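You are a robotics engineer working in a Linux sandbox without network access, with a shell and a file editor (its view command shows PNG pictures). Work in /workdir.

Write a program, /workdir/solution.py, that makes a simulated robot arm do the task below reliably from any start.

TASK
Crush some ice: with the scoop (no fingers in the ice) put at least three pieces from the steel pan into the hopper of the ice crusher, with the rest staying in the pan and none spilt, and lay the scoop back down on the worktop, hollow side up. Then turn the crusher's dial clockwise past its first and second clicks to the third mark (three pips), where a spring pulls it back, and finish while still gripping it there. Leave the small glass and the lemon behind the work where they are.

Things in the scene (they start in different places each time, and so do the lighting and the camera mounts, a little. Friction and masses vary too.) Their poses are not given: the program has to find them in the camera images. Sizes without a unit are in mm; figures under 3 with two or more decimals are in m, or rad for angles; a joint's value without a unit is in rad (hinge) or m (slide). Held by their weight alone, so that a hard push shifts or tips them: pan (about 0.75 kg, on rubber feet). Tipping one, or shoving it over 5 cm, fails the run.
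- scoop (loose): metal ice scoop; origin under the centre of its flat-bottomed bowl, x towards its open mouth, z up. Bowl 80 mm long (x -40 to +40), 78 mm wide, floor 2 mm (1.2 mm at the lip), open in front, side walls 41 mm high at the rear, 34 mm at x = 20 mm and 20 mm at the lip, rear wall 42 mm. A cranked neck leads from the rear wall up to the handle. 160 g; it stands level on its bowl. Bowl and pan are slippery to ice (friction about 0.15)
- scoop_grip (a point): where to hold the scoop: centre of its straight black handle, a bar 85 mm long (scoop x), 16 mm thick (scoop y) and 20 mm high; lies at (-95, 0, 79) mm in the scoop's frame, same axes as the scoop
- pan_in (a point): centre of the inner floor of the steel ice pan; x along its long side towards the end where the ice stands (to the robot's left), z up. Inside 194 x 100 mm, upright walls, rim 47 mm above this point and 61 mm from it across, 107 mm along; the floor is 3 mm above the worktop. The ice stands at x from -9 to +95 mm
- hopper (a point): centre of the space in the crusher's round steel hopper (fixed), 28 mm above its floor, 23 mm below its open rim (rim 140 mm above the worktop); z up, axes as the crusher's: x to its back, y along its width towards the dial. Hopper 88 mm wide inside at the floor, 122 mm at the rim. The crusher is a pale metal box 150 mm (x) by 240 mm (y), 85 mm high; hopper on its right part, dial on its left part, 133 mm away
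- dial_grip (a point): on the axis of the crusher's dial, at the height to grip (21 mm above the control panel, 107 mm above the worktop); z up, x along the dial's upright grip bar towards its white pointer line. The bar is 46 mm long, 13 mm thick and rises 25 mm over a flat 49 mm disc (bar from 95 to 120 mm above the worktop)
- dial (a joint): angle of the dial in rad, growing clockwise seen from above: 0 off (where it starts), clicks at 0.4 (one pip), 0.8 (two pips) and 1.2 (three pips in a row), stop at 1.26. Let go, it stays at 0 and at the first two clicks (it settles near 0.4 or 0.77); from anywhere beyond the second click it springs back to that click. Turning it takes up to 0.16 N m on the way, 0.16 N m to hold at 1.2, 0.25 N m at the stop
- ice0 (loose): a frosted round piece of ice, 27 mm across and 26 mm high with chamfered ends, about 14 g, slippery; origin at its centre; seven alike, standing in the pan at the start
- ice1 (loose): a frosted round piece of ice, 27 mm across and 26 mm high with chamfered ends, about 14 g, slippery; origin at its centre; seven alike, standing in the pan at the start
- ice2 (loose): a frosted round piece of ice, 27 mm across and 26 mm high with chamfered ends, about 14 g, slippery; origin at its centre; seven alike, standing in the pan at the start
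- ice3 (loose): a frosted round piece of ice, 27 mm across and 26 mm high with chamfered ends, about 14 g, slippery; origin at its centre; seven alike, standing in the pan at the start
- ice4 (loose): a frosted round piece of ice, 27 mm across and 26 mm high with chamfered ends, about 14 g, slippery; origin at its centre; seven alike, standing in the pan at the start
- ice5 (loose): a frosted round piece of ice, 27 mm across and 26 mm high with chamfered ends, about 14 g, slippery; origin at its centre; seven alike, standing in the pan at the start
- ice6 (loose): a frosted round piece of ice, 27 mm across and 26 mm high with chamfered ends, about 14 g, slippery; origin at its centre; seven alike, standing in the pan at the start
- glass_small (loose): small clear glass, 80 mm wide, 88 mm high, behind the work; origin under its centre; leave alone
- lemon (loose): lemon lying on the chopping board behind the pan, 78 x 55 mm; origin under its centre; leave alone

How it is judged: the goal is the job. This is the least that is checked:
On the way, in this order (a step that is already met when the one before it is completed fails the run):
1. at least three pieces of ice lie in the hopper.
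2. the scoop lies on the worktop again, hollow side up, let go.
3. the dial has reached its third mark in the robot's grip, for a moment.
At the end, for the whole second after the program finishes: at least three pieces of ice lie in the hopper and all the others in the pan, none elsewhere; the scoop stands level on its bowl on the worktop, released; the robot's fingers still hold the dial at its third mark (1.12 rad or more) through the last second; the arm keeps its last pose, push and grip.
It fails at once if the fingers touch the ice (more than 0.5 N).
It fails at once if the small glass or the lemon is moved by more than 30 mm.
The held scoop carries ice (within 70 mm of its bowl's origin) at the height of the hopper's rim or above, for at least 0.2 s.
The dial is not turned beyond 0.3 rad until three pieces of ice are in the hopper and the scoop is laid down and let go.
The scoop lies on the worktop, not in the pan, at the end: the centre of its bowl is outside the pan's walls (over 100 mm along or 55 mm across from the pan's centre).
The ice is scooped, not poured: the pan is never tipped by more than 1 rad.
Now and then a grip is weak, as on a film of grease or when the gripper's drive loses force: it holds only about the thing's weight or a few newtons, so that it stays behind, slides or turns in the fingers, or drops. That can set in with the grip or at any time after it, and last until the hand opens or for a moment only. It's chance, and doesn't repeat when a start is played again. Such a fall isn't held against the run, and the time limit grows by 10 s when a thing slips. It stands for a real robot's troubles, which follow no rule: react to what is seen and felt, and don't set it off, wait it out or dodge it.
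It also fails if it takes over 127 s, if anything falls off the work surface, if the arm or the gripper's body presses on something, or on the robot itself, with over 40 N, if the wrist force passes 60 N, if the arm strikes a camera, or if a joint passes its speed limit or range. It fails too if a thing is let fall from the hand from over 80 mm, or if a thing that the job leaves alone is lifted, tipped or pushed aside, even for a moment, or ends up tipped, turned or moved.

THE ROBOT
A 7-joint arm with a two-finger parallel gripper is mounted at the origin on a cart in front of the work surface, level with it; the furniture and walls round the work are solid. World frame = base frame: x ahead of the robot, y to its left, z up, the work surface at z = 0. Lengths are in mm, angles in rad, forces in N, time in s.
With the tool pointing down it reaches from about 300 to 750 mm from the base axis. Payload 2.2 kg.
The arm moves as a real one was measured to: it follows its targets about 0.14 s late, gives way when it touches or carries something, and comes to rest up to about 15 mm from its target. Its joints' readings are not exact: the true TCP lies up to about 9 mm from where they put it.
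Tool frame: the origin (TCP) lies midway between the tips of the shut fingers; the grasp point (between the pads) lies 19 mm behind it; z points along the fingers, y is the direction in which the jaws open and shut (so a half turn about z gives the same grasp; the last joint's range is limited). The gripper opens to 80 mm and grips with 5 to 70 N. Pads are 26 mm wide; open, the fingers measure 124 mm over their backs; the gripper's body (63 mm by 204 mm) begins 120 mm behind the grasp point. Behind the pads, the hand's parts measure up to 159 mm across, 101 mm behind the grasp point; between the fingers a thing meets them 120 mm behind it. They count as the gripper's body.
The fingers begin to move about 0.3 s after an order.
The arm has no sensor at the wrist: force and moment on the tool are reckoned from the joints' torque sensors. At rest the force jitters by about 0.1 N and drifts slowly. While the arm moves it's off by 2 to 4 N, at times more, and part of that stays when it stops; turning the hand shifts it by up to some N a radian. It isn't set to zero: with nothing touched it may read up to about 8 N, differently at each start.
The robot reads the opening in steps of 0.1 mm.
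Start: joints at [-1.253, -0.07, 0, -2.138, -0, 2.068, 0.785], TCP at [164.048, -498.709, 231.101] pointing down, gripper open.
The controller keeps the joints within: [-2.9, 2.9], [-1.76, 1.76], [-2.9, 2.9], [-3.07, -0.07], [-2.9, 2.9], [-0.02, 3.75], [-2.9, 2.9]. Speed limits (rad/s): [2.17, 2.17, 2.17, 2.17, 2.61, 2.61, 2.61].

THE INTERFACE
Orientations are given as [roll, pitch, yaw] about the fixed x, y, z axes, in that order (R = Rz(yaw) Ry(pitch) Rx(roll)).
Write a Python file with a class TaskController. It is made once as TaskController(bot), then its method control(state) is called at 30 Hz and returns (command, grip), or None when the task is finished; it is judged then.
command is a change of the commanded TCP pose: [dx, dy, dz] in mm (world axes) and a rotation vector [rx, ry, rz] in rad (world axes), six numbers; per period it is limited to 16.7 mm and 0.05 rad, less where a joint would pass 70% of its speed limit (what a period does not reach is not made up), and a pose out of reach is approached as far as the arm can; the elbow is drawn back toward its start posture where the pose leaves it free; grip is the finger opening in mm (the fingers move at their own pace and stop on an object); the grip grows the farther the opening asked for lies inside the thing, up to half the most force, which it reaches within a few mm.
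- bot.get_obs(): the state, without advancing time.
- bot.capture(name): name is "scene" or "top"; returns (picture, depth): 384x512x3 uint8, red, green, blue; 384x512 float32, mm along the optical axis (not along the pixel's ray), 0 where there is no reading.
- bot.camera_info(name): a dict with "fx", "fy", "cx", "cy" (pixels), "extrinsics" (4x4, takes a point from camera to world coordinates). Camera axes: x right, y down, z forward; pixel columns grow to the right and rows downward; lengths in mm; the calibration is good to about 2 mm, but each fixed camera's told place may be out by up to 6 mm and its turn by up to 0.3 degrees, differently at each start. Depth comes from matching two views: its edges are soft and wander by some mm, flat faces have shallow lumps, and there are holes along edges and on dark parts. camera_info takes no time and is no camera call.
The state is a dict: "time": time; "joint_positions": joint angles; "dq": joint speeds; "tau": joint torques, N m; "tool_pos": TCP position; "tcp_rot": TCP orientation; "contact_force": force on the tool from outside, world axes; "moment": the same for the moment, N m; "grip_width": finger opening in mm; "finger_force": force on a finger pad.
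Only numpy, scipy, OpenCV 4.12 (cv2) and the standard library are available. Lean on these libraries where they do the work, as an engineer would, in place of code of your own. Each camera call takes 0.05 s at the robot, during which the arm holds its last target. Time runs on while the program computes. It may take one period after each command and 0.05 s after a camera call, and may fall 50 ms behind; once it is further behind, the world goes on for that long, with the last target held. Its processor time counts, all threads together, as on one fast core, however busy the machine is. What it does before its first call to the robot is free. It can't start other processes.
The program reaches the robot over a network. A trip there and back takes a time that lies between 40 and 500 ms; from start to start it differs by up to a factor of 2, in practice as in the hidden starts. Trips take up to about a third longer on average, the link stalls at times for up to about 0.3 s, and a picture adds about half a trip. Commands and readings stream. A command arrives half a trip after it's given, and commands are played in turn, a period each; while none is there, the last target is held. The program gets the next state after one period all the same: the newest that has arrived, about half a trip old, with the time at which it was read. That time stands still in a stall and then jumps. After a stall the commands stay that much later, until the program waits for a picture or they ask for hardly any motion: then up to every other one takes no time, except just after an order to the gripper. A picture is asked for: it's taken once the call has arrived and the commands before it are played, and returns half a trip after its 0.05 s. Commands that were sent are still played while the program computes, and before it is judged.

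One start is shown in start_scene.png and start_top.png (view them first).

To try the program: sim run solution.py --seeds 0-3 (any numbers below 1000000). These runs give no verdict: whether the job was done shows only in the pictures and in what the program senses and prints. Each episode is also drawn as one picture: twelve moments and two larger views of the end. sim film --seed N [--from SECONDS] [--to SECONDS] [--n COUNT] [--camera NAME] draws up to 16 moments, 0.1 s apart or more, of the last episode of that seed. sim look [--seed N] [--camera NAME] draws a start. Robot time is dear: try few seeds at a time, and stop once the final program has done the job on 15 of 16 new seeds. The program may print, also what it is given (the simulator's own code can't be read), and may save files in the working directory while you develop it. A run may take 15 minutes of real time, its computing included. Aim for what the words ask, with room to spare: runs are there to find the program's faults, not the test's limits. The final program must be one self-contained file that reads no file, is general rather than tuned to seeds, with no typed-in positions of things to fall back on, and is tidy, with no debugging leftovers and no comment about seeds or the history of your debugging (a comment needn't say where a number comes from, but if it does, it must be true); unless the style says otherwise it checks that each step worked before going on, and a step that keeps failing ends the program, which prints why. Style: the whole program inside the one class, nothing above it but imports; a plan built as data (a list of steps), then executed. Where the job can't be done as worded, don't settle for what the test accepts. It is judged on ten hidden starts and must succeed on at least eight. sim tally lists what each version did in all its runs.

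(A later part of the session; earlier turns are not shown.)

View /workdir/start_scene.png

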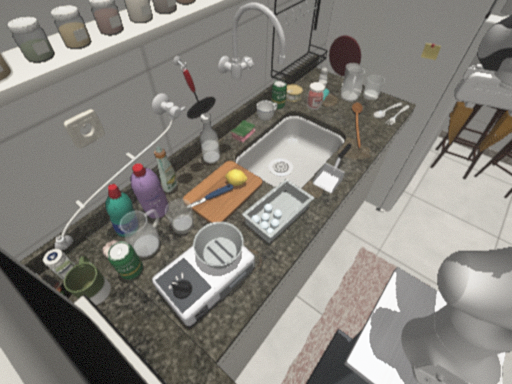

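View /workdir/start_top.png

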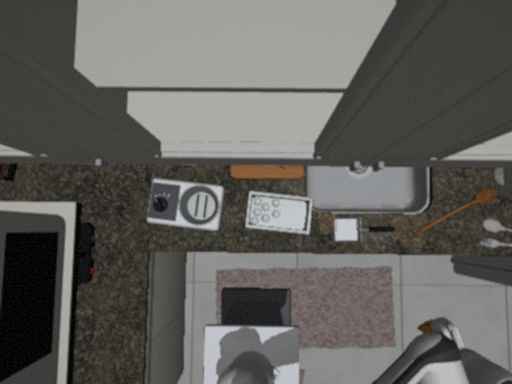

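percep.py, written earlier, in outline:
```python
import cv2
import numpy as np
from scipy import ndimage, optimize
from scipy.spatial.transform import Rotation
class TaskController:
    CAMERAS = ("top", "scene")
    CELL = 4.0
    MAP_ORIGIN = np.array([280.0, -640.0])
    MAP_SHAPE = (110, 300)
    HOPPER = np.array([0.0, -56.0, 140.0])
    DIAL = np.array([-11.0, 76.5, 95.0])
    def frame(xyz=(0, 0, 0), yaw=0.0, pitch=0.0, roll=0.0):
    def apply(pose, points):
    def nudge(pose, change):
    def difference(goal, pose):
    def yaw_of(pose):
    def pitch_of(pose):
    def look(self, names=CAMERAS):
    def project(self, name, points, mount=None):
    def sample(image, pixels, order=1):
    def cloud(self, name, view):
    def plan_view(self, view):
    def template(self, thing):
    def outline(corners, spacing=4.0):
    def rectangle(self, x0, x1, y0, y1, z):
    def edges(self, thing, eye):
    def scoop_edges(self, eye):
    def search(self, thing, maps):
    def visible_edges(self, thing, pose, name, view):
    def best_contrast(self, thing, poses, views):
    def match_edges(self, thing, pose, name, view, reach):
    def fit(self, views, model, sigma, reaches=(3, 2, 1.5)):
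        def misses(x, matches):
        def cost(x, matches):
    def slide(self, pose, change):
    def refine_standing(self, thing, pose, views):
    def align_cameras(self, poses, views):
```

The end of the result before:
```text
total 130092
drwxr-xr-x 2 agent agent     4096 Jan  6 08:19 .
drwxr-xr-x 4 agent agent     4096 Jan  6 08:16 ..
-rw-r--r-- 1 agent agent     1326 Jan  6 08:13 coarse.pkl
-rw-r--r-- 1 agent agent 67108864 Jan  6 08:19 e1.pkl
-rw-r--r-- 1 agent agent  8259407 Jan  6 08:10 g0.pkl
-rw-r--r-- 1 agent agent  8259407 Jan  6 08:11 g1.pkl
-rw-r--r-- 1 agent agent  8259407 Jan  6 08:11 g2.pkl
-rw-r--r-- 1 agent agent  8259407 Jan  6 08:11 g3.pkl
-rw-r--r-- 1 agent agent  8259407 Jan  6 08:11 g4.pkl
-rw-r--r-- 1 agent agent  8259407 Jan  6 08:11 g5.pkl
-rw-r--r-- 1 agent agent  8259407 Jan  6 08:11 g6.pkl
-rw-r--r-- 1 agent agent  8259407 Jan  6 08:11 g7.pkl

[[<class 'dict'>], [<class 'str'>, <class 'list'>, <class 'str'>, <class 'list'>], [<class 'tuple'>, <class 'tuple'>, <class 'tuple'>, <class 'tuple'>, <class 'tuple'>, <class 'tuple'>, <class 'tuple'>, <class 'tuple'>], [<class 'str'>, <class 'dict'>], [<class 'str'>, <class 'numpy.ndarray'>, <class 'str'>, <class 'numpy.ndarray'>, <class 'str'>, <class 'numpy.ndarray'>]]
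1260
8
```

```bash
cd /workdir; rm data/e1.pkl; cat > plot.py <<'E'
import numpy as np, cv2
def plot(t,panels,tags=None,fn='v.png',W=1800,h=220):
    out=[];t=np.array(t)
    for name,Y in panels:
        Y=np.array(Y,float).reshape(len(t),-1); im=np.full((h,W,3),255,'u1'); lo,hi=Y.min(),Y.max()+1e-6
        X=(60+(t-t[0])/(t[-1]-t[0])*(W-70)).astype(int); f=lambda y:(h-12-(y-lo)/(hi-lo)*(h-30))
        for v in np.linspace(lo,hi,5): cv2.line(im,(60,int(f(v))),(W,int(f(v))),(225,)*3); cv2.putText(im,'%.3g'%v,(0,int(f(v))+4),0,.45,(0,0,0))
        if lo<0<hi: cv2.line(im,(60,int(f(0))),(W,int(f(0))),(120,)*3)
        if tags:
            for i in range(len(t)):
                if i==0 or tags[i]!=tags[i-1]: cv2.line(im,(X[i],0),(X[i],h),(200,)*3); cv2.putText(im,'%s %.1f'%(tags[i][:10],t[i]),(X[i]+2,h-2),0,.4,(0,0,0))
        for k in range(Y.shape[1]): cv2.polylines(im,[np.c_[X,f(Y[:,k])].astype('i4')],False,[(0,0,255),(0,150,0),(255,0,0),(0,0,0),(200,0,200),(0,160,200),(160,160,0)][k],1,cv2.LINE_AA)
        cv2.putText(im,name,(70,14),0,.55,(0,0,0)); out.append(im)
    cv2.imwrite(fn,np.vstack(out))
E
cat > a1.py <<'E'
import pickle,numpy as np,cv2
from plot import plot
from percep import TaskController as T
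c=T();d=pickle.load(open('data/e1b.pkl','rb'));L=d['log']
tool=lambda s:c.frame(s['tool_pos'],*s['tcp_rot'][::-1])
L=[l for l in L if l[1]['time']>5]
t=[l[1]['time'] for l in L];E=np.array([c.difference(l[2],tool(l[1])) for l in L])
F=np.array([l[1]['contact_force'] for l in L]);M=np.array([l[1]['moment'] for l in L])
plot(t,[('err',E[:,:3].clip(-25,25)),('rerr',E[:,3:].clip(-.06,.06)),('F',F-F[100]),('M',M-M[100]),('z',[[l[1]['tool_pos'][2],l[2][2,3]] for l in L]),('g',[[l[1]['grip_width'],l[1]['finger_force']] for l in L])],[l[0] for l in L])
for l in L:
    if l[0]=='touch' and int(l[1]['time']*30)%4==0: print(round(l[1]['time'],2),l[2][2,3].round(1),l[1]['tool_pos'].round(1),l[1]['tcp_rot'].round(3),l[1]['contact_force'].round(1),l[1]['moment'].round(2))
R=[]
for tag,v,p in d['pics']:
    a=cv2.resize(v['top']['colour'][160:280,240:420,::-1].astype('u1'),None,fx=2.5,fy=2.5,interpolation=cv2.INTER_CUBIC)
    b=cv2.resize(v['scene']['colour'][90:240,230:380,::-1].astype('u1'),None,fx=3,fy=3,interpolation=cv2.INTER_CUBIC)
    R.append(np.vstack([a,b]))
cv2.imwrite('v2.png',np.vstack([np.hstack(R[:4]),np.hstack(R[4:8])]))
print(L[100][1]['joint_positions'],L[-1][1]['joint_positions'])
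E
python3 a1.py
```

View /workdir/v.png

View /workdir/v2.png

```text
30.15 147.1 [ 550.4 -181.3  140.2] [3.141 0.55  1.624] [ -5.1 -13.6   0.5] [-1.11  0.96  0.18]
31.48 146.9 [ 550.5 -181.7  140.4] [3.14  0.551 1.624] [ -4.3 -13.8   0.9] [-1.19  0.85  0.26]
31.6 146.7 [ 550.5 -181.7  140.4] [3.14  0.551 1.624] [ -4.3 -13.9   0.8] [-1.19  0.86  0.26]
31.63 146.6 [ 550.5 -181.7  140.4] [3.14  0.551 1.624] [ -4.3 -13.9   0.8] [-1.2   0.86  0.25]
31.74 145.9 [ 550.5 -181.7  140.4] [3.14  0.551 1.624] [ -4.3 -13.9   1. ] [-1.2   0.86  0.25]
32.02 144.1 [ 550.6 -181.7  140.5] [3.14  0.551 1.624] [ -3.9 -13.8   1.1] [-1.2   0.78  0.29]
32.03 143.8 [ 550.6 -181.7  140.5] [3.14  0.551 1.624] [ -3.9 -13.8   1. ] [-1.19  0.8   0.28]
32.03 143.5 [ 550.6 -181.7  140.5] [3.14  0.551 1.624] [ -3.9 -13.8   1. ] [-1.19  0.8   0.28]
32.27 141.9 [ 550.7 -181.7  140.5] [3.14  0.551 1.624] [ -4.  -13.9   1.2] [-1.22  0.82  0.29]
32.3 141.6 [ 550.7 -181.7  140.5] [3.139 0.551 1.624] [ -3.9 -13.8   1.1] [-1.19  0.83  0.28]
32.4 140.5 [ 550.6 -181.7  140.3] [3.139 0.551 1.624] [ -4.1 -13.3   1. ] [-1.13  0.83  0.25]
32.43 140.1 [ 550.6 -181.6  140.2] [3.139 0.551 1.624] [ -4.1 -13.7   0.3] [-1.12  0.8   0.26]
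32.56 138.3 [ 550.3 -181.6  139.7] [3.139 0.551 1.623] [ -4.4 -14.7   0.2] [-1.26  0.85  0.29]
32.67 137.1 [ 550.  -181.5  139.1] [3.138 0.551 1.623] [ -4.7 -15.7   1. ] [-1.47  0.93  0.29]
32.82 135.5 [ 549.6 -181.5  138.3] [3.138 0.551 1.623] [ -5.7 -15.    1.9] [-1.45  1.12  0.18]
32.94 134.3 [ 549.3 -181.4  137.5] [3.137 0.551 1.623] [ -6.7 -15.1   1.8] [-1.45  1.26  0.11]
33.09 132.3 [ 549.1 -181.4  136.1] [3.137 0.551 1.623] [ -5.2 -14.1   2. ] [-1.33  1.06  0.18]
33.2 131.2 [ 549.1 -181.4  134.8] [3.137 0.551 1.623] [ -5.  -14.4   1.8] [-1.35  1.    0.23]
33.23 130.8 [ 549.1 -181.4  134.4] [3.137 0.551 1.623] [ -4.9 -14.8   1.1] [-1.35  0.97  0.23]
33.34 129.7 [ 549.1 -181.4  133. ] [3.137 0.551 1.623] [ -3.6 -14.    0.6] [-1.2   0.75  0.31]
33.48 128.3 [ 549.1 -181.4  131.4] [3.137 0.551 1.623] [ -4.7 -13.6   0.5] [-1.13  0.92  0.2 ]
33.6 127.0 [ 549.1 -181.4  129.9] [3.137 0.551 1.623] [ -4.6 -14.6  -0.4] [-1.2   0.86  0.25]
33.63 126.7 [ 549.2 -181.4  129.5] [3.137 0.551 1.623] [ -4.8 -14.   -0.9] [-1.08  0.87  0.21]
33.88 124.6 [ 549.2 -181.4  126.7] [3.137 0.551 1.623] [ -4.7 -14.7   1.6] [-1.39  0.96  0.25]
34.0 124.1 [ 549.2 -181.5  125.4] [3.137 0.551 1.623] [ -4.7 -15.6   0.1] [-1.38  0.89  0.27]
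34.03 123.9 [ 549.2 -181.5  125. ] [3.137 0.551 1.623] [ -5.1 -15.3   0.4] [-1.37  0.96  0.24]
34.14 123.5 [ 549.2 -181.5  124. ] [3.137 0.551 1.623] [ -5.  -14.4   0.9] [-1.28  0.97  0.21]
34.27 123.2 [ 549.3 -181.6  122.9] [3.137 0.552 1.623] [ -4.7 -14.6   2.1] [-1.42  0.95  0.24]
34.67 123.1 [ 549.8 -181.8  123. ] [3.135 0.553 1.623] [ -4.4 -14.5   3.2] [-1.48  0.96  0.27]
34.81 123.1 [ 549.8 -181.9  122.9] [3.135 0.553 1.623] [ -4.2 -15.    3.3] [-1.57  0.93  0.28]
34.94 123.1 [ 549.9 -182.   122.9] [3.135 0.553 1.623] [ -4.  -15.    2.7] [-1.51  0.89  0.31]
34.95 123.1 [ 549.9 -182.   122.9] [3.135 0.553 1.623] [ -4.  -15.    2.8] [-1.51  0.89  0.3 ]
34.96 123.1 [ 549.9 -182.   122.9] [3.135 0.553 1.623] [ -4.1 -14.9   2.8] [-1.49  0.9   0.29]
35.2 123.1 [ 549.9 -182.   122.9] [3.135 0.554 1.623] [ -4.2 -14.7   2.4] [-1.45  0.89  0.28]
35.23 123.1 [ 549.9 -182.   122.9] [3.135 0.554 1.623] [ -4.  -14.8   2.5] [-1.45  0.87  0.3 ]
[-0.75230601  0.28855976  0.08126613 -1.93852563 -0.03389839  2.22819436
 -1.38179816] [ 0.20551834  0.15320055  0.13716737 -1.79861915 -0.46164694  1.71962367
 -0.25248325]
```

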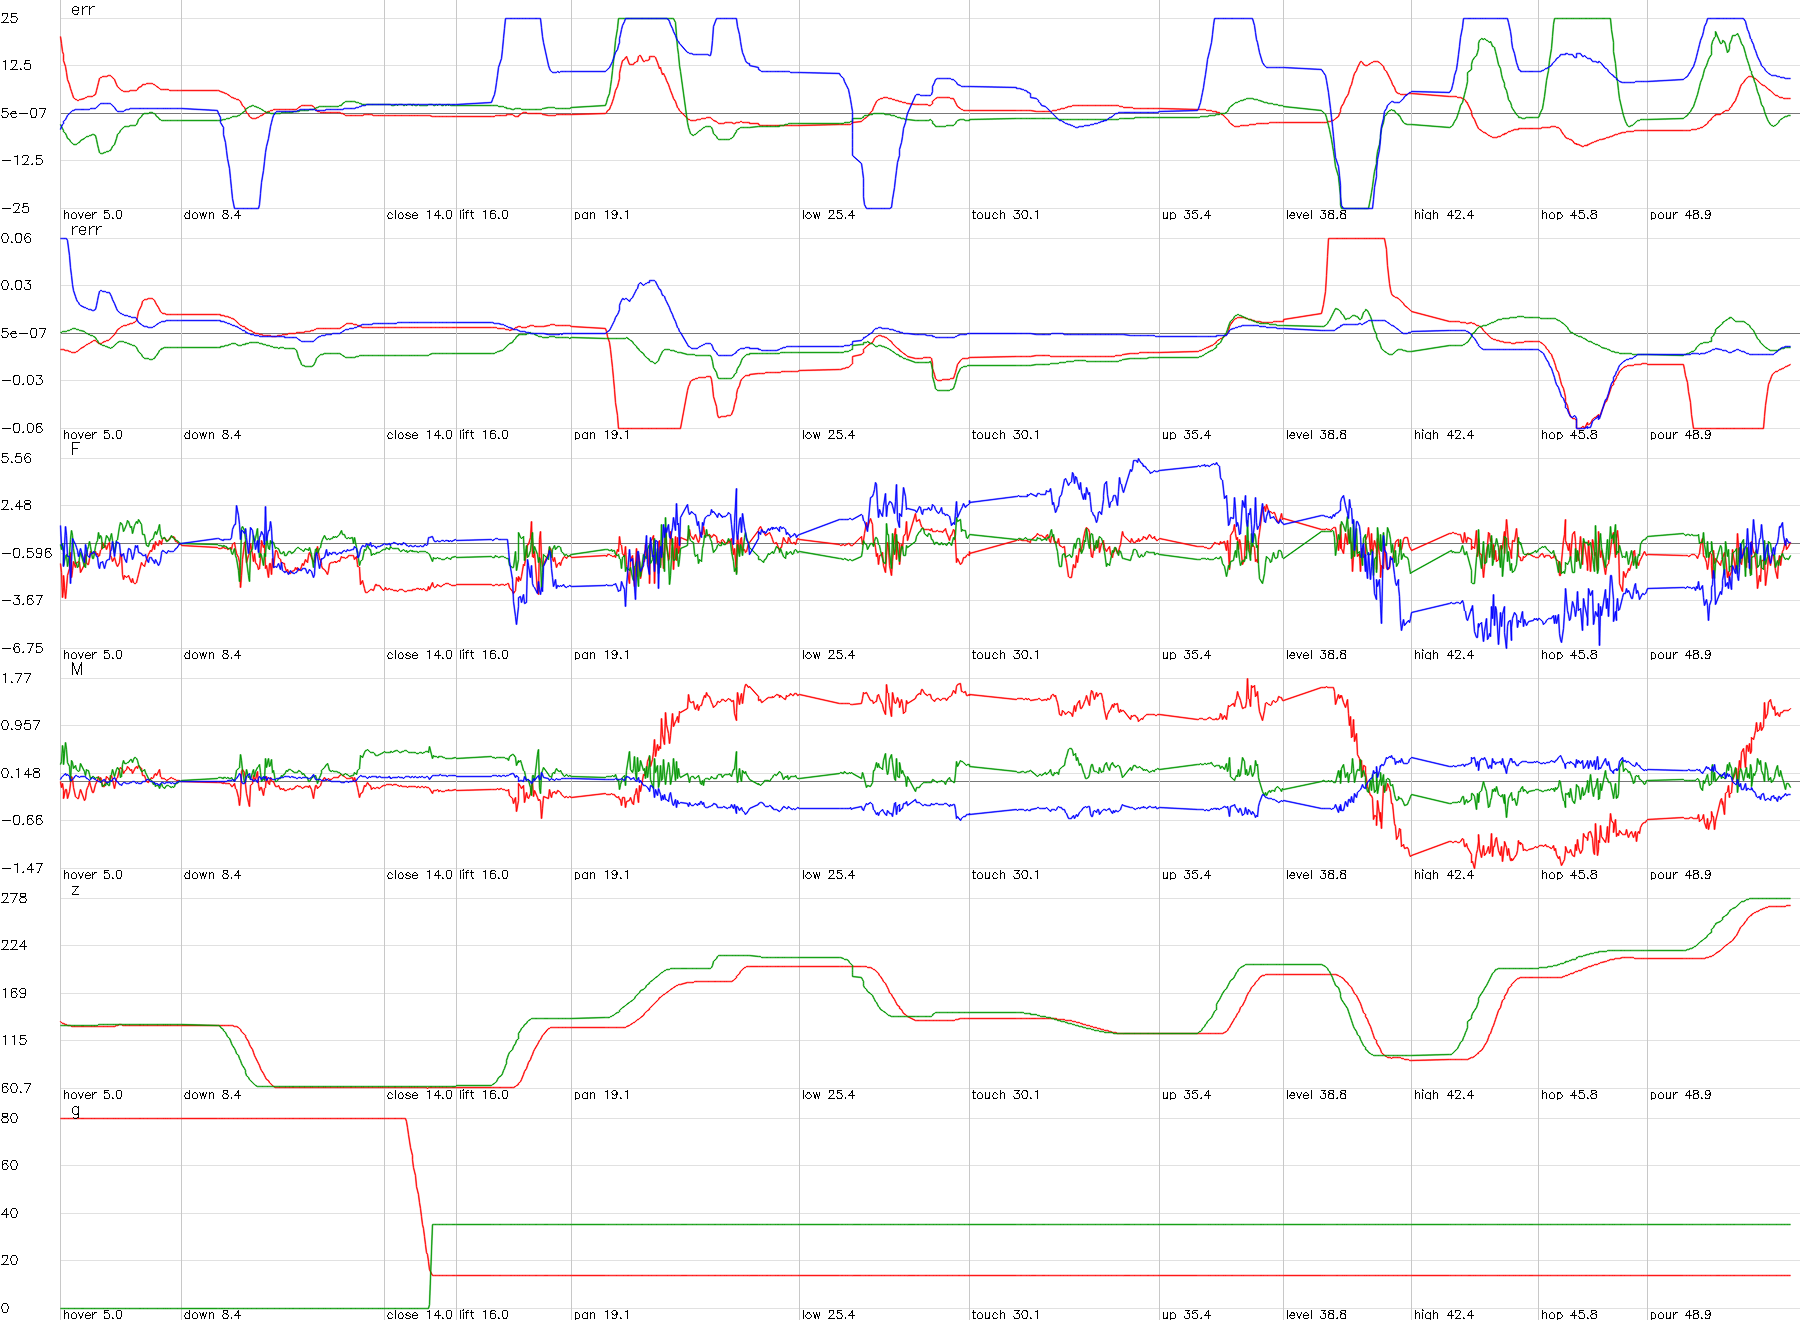

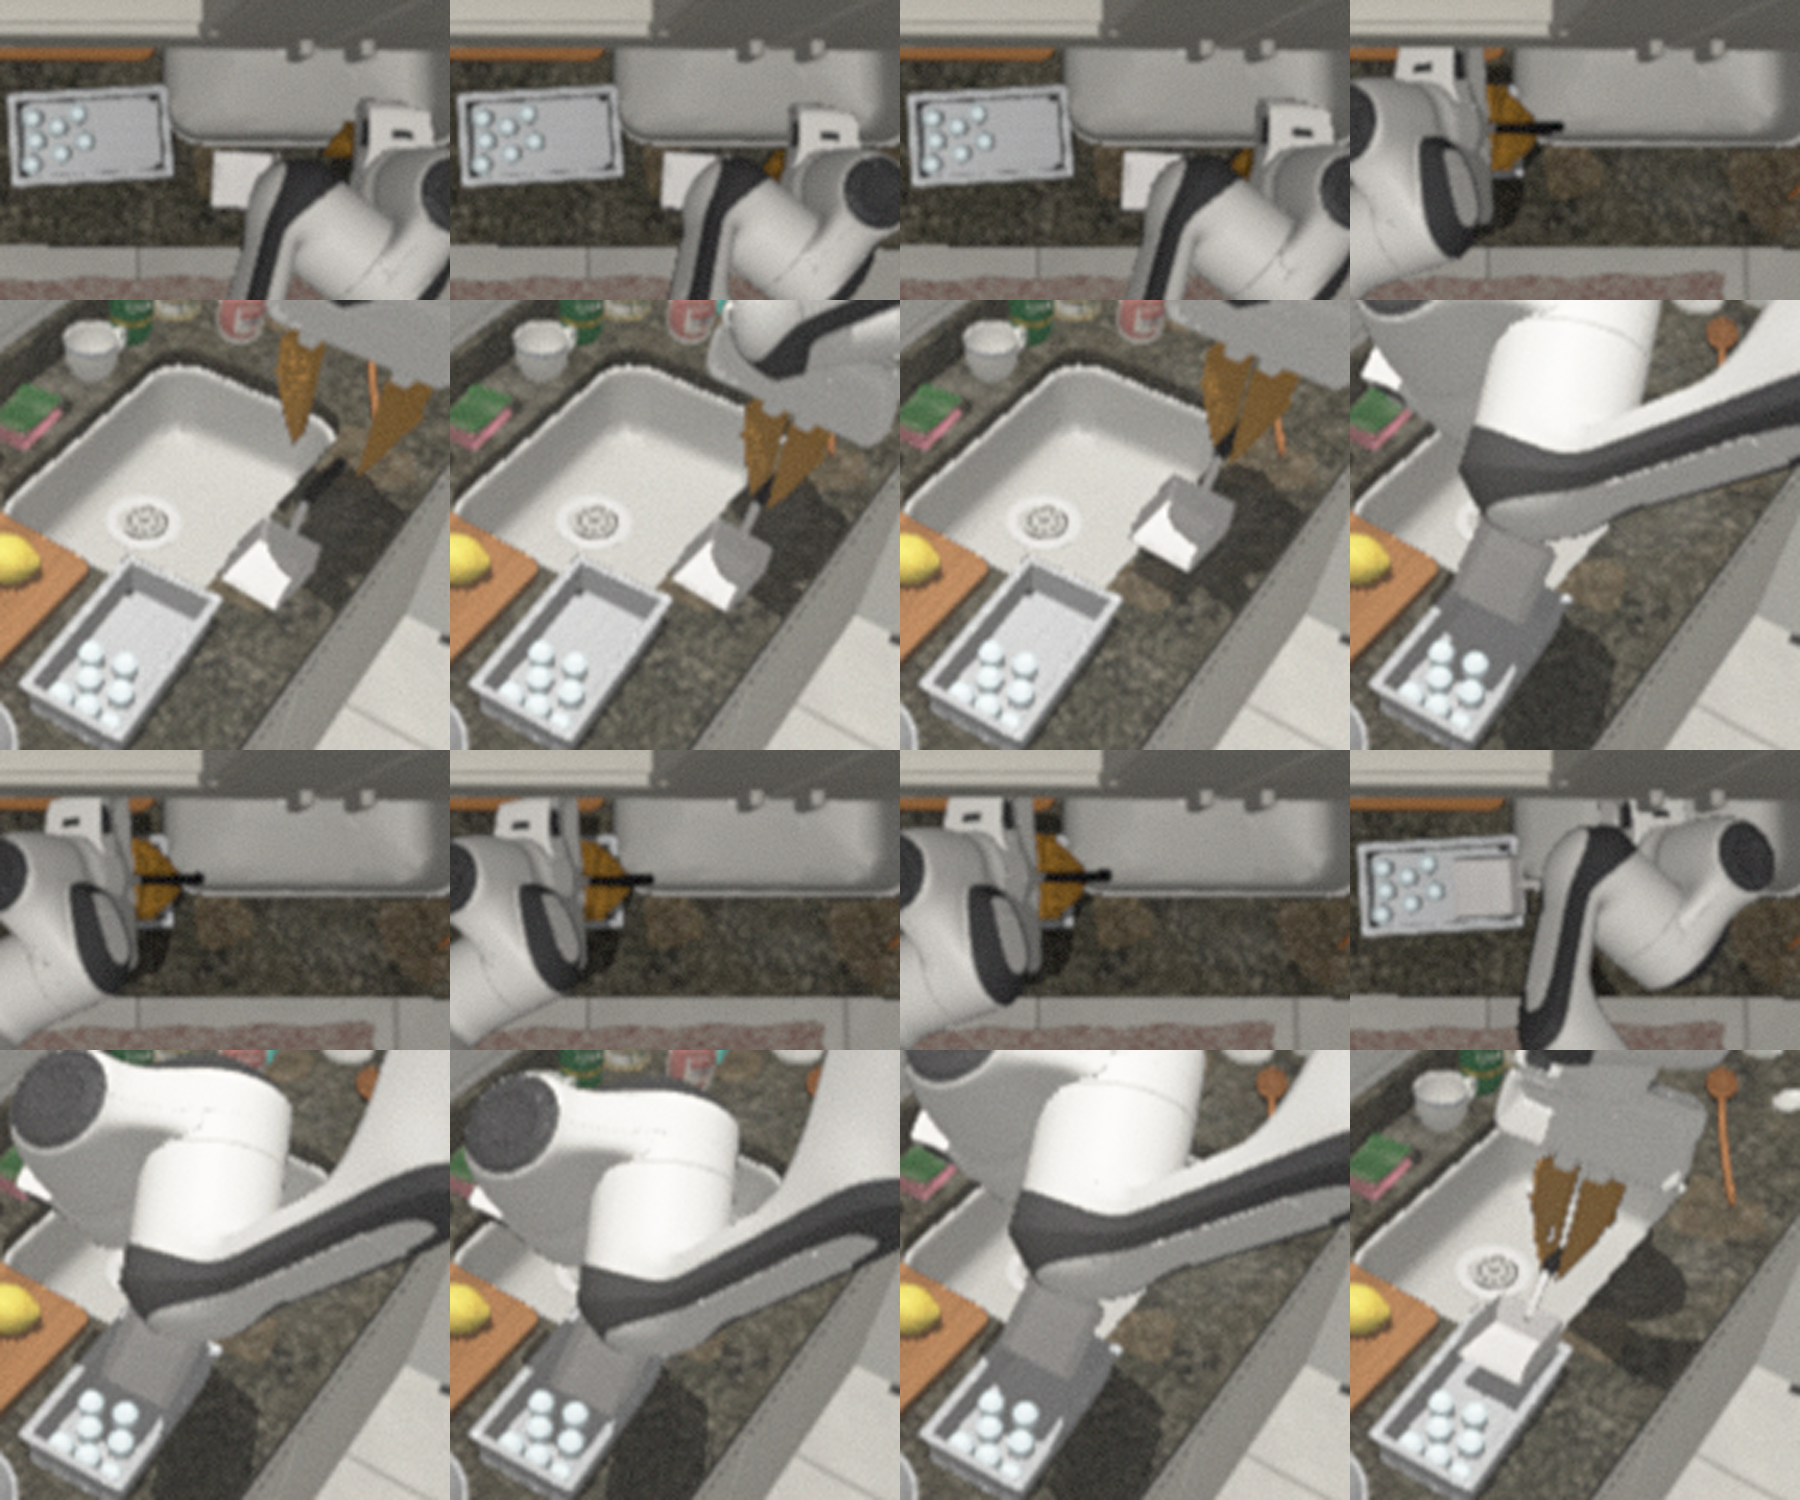

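```bash
cd /workdir; python3 - <<'E'
s=open('exp1_tail.py').read()
s=s[:s.index('    def snap')]
s=s.replace("e1.pkl","e2.pkl")
s=s[:s.index('    def move')]+'''
    def move(self,tag,pose,T,hold=np.eye(4)):
        self.tag=tag
        a=self.goal@np.linalg.inv(hold); d=self.difference(pose,a); n=int(T*30)
        for i in range(1,n+1):
            s=i/n; self.goal=self.nudge(a,d*(s*s*(3-2*s)))@hold; yield self.nudge(self.goal,self.bias)
    def wait(self,T):
        for i in range(int(T*30)): yield self.nudge(self.goal,self.bias)
    def settle(self,k=1,w=1):
        for i in range(k+1):
            yield from self.wait(.9)
            e=self.difference(self.goal,self.tool()); print(self.tag,round(self.state['time'],1),e.round(3),self.state['contact_force'].round(1),self.state['moment'].round(2),self.state['grip_width'],round(self.state['finger_force']))
            if i<k:
                for j in range(5): self.bias=self.bias+e*w*.18; yield from self.wait(.04)
    def snap(self):
        v=self.look(); self.pics.append((self.tag,{n:(a['colour'].astype('u1'),a['depth'].astype('f2')) for n,a in v.items()},self.tool()))
    def main(self):
        np.set_printoptions(suppress=True,linewidth=200)
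        self.goal=self.target; self.bias=np.zeros(6)
        views=self.look(); maps=self.plan_view(views['top']); P={}
        for th in('pan','crusher','scoop'):
            P[th]=self.refine_standing(th,self.search(th,maps)[1],{'top':views['top']})[0]
        P,sup=self.align_cameras(P,views); P,sup=self.align_cameras(P,views); self.P=P
        G=self.frame((-95,0,79),pitch=-.25)@self.frame((0,0,-17),roll=np.pi); up=lambda p,h:self.nudge(p,np.array([0,0,h,0,0,0.]))
        yield from self.move('hover',up(P['scoop']@G,60),3.2); yield from self.settle(1)
        yield from self.move('down',P['scoop']@G,1); yield from self.settle(1)
        self.g=0; self.tag='close'; yield from self.wait(1.5)
        self.snap()
        S=self.refine_standing('scoop',P['scoop'],{n:dict(grey=c.mean(2),depth=d.astype('f4')) for n,(c,d) in self.pics[-1][1].items()}); print(self.difference(S[0],P['scoop']),S[1])
        self.H=np.linalg.inv(S[0])@self.tool(); H=self.frame((-40,0,0))@self.H
        self.bias[2]+=6
        yield from self.move('lift',up(self.goal,70),1); yield from self.settle(0); self.snap()
        lip=lambda x,z,p:P['pan']@self.frame((x,0,z+3),pitch=p)
        yield from self.move('pan',lip(-20,62,.55),2,H); yield from self.settle(2); self.snap()
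        yield from self.move('low',lip(-20,-3,.55),1.5,H); yield from self.settle(0)
        yield from self.move('flat',lip(15,-6,.14),1.8,H); yield from self.settle(0); self.snap()
        yield from self.move('push',lip(82,-6,.14),2.5,H); yield from self.settle(0); self.snap()
        yield from self.move('tip',lip(76,18,-.12),1.2,H)
        yield from self.move('raise',lip(55,75,-.27),1.2,H); yield from self.settle(0); self.snap()
        h=self.apply(P['crusher'],self.HOPPER)
        yield from self.move('high',lip(55,180,-.25),1.2,H)
        hop=lambda x,z,p:self.frame(h,1.4)@self.frame((x,0,z),pitch=p)
        yield from self.move('hop',hop(-12,38,-.2),1.8,H); yield from self.settle(1); self.snap()
        yield from self.move('pour',hop(-12,8,.45),2.2,H); yield from self.settle(0); self.snap()
        yield from self.move('back',hop(-30,40,.1),1,H)
        home=P['scoop']@self.frame((40,0,0))
        yield from self.move('back',up(home,110),2.2,H); yield from self.settle(0); self.snap()
        yield from self.move('lay',up(home,20),1,H); yield from self.settle(1)
        yield from self.move('lay',up(home,-4),1,H); yield from self.settle(0)
        self.g=70; self.bias[2]-=5; yield from self.wait(1.2)
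        yield from self.move('away',up(self.goal,110),1); yield from self.settle(0); self.snap()
        D=lambda z,a:P['crusher']@self.frame((-11,76.5,z),yaw=.6-a,roll=np.pi)
        yield from self.move('dial',D(200,0),3.5)
        yield from self.move('dial',D(135,0),1); yield from self.settle(2); self.snap()
        yield from self.move('touch',D(95,0),1); yield from self.move('touch',D(72,0),2); yield from self.settle(0)
        z=self.state['tool_pos'][2]; print('panel',z)
        yield from self.move('up',D(z+15,0),.7); yield from self.settle(1)
        self.g=0; self.tag='grip'; yield from self.wait(1); yield from self.settle(0)
        yield from self.move('turn',D(z+15,1.2),3); yield from self.settle(0)
        yield from self.move('turn2',D(z+15,1.42),2); yield from self.settle(0); self.snap()
'''
open('exp2.py','w').write(open('percep.py').read()+s)
E
sim run exp2.py --seeds 1-1
```

```text
seed 1: ran (89.05 s, 0.89 s of it while the program computed)
  peaks (forces smoothed over 0.04 s; joint_speed as a share of its limit): {'wrist_N': 8.47, 'joint_speed': 0.42}
  printed:
    hover 5.9 [ 0.547 -4.539  1.308  0.     0.007  0.018] [-6.1  8.2  1.3] [-0.49  0.12  0.81] 79.992 0
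    hover 7.0 [ 0.966  0.015  0.091  0.003 -0.002 -0.   ] [-2.8  9.1  1.4] [-0.47  0.09  0.57] 79.992 0
    down 8.9 [ 0.52   3.337 -0.119 -0.002 -0.019 -0.009] [-5.4  8.   2.2] [-0.43  0.02  0.72] 79.992 0
    down 10.0 [-1.838  3.498  2.878  0.002 -0.006 -0.004] [-5.9  8.   1.9] [-0.45  0.06  0.76] 79.992 0
    [-0.3029205   0.49987397  0.          0.          0.         -0.00153426] 152
    lift 14.6 [ 0.547  3.881  2.465  0.013  0.004 -0.02 ] [-4.7  8.5 -1.6] [-0.78  0.19  0.69] 13.837 35
    pan 18.6 [-7.509 -0.558  2.746 -0.023  0.003 -0.016] [-6.1  9.  -3.4] [0.73 0.34 0.65] 13.837 35
    pan 19.7 [-1.882 -0.102  0.36  -0.002  0.002 -0.004] [-4.9  9.1 -4.2] [0.76 0.3  0.56] 13.837 35
    pan 20.7 [-0.455  0.321  0.415  0.    -0.    -0.   ] [-4.7  8.3 -4.7] [0.71 0.29 0.53] 13.837 35
    low 24.2 [ 9.142 -0.39  -7.32   0.008 -0.007  0.005] [-4.7  9.7 -3.9] [0.86 0.25 0.56] 13.837 35
    flat 26.9 [11.217  1.584 -9.575  0.046  0.005  0.014] [-5.   7.3  0.2] [-0.11  0.11  0.59] 13.837 35
    push 31.5 [ 3.44  22.196 -9.526  0.035  0.005  0.001] [-7.2  1.1  2.8] [-2.1   0.61  0.65] 13.837 35
    raise 35.9 [12.193  1.467 -3.922  0.052 -0.008  0.014] [-5.6  6.3  1.2] [-1.2  -0.11  0.62] 13.837 35
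    hop 41.1 [ 4.241  5.005 -0.56   0.032 -0.007 -0.016] [-3.7  6.1  0.4] [-1.12  0.06  0.51] 13.837 35
    hop 42.2 [ 1.928  1.263 -1.185  0.007 -0.005  0.009] [-4.7  7.2  0.7] [-1.17  0.06  0.63] 13.837 35
    pour 46.6 [ 7.544 -3.742 -2.255 -0.024  0.009  0.014] [-4.6  8.5 -3. ] [0.45 0.18 0.63] 13.837 35
    back 51.9 [ 4.977 -5.952 -2.649  0.008  0.005  0.028] [-4.4  8.5 -0.5] [-0.69  0.16  0.69] 13.837 35
    lay 55.0 [ 0.806 -5.976 -4.614 -0.011  0.006  0.034] [-2.6  8.5 -1.7] [-0.84  0.21  0.56] 13.837 35
    lay 56.1 [ 2.899 -3.797 -3.147 -0.     0.001  0.006] [-4.4  9.4 -0.1] [-0.67  0.12  0.71] 13.837 35
    lay 58.0 [ 1.423 -1.754 -8.554 -0.001  0.005  0.004] [-4.6  9.9  3.7] [-0.24  0.06  0.77] 13.837 35
    away 61.1 [-1.909  0.378  4.674  0.004  0.021 -0.018] [-5.2  7.7  0.3] [-0.57  0.15  0.7 ] 69.993 0
    dial 67.6 [ 0.905  5.335  2.597  0.013  0.003 -0.017] [-1.8  8.  -0.9] [0.11 0.16 0.65] 69.993 0
    dial 68.7 [1.269 2.03  4.505 0.006 0.002 0.004] [-0.2  8.3 -0.5] [0.12 0.1  0.62] 69.993 0
    dial 69.8 [-1.383 -0.905  1.79  -0.     0.006  0.015] [-1.3  7.4 -0.7] [0.08 0.14 0.6 ] 69.993 0
    touch 74.9 [ -1.328  -0.89  -15.723   0.002   0.005   0.015] [-1.6  7.2  5.2] [-0.29  0.62  0.58] 69.993 3
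    panel 87.72272054479708
    up 76.5 [-3.693 -2.244  1.487 -0.004  0.014  0.014] [-1.4  7.8 -2.5] [0.   0.3  0.63] 69.993 0
    up 77.6 [-0.117 -0.215  1.682  0.001  0.001  0.001] [-0.8  9.  -0.4] [0.13 0.11 0.68] 69.993 0
    grip 79.4 [-4.296  5.291  1.074  0.001  0.004  0.005] [ 4.3  8.3 -4.4] [-0.12 -1.28  0.65] 10.908000000000001 35
    turn 83.3 [-3.628  2.087  1.018 -0.002  0.006 -0.029] [ 8.7  5.1 -7.8] [ 0.73 -1.33  0.54] 10.908000000000001 35
    turn2 86.2 [-3.669  1.561  1.103 -0.007  0.003 -0.058] [ 5.2  0.9 -3. ] [-0.31 -1.24  1.13] 11.817 37
seed 1 drawn, picture: /workdir/pics/film_10_1.png
1 run
```

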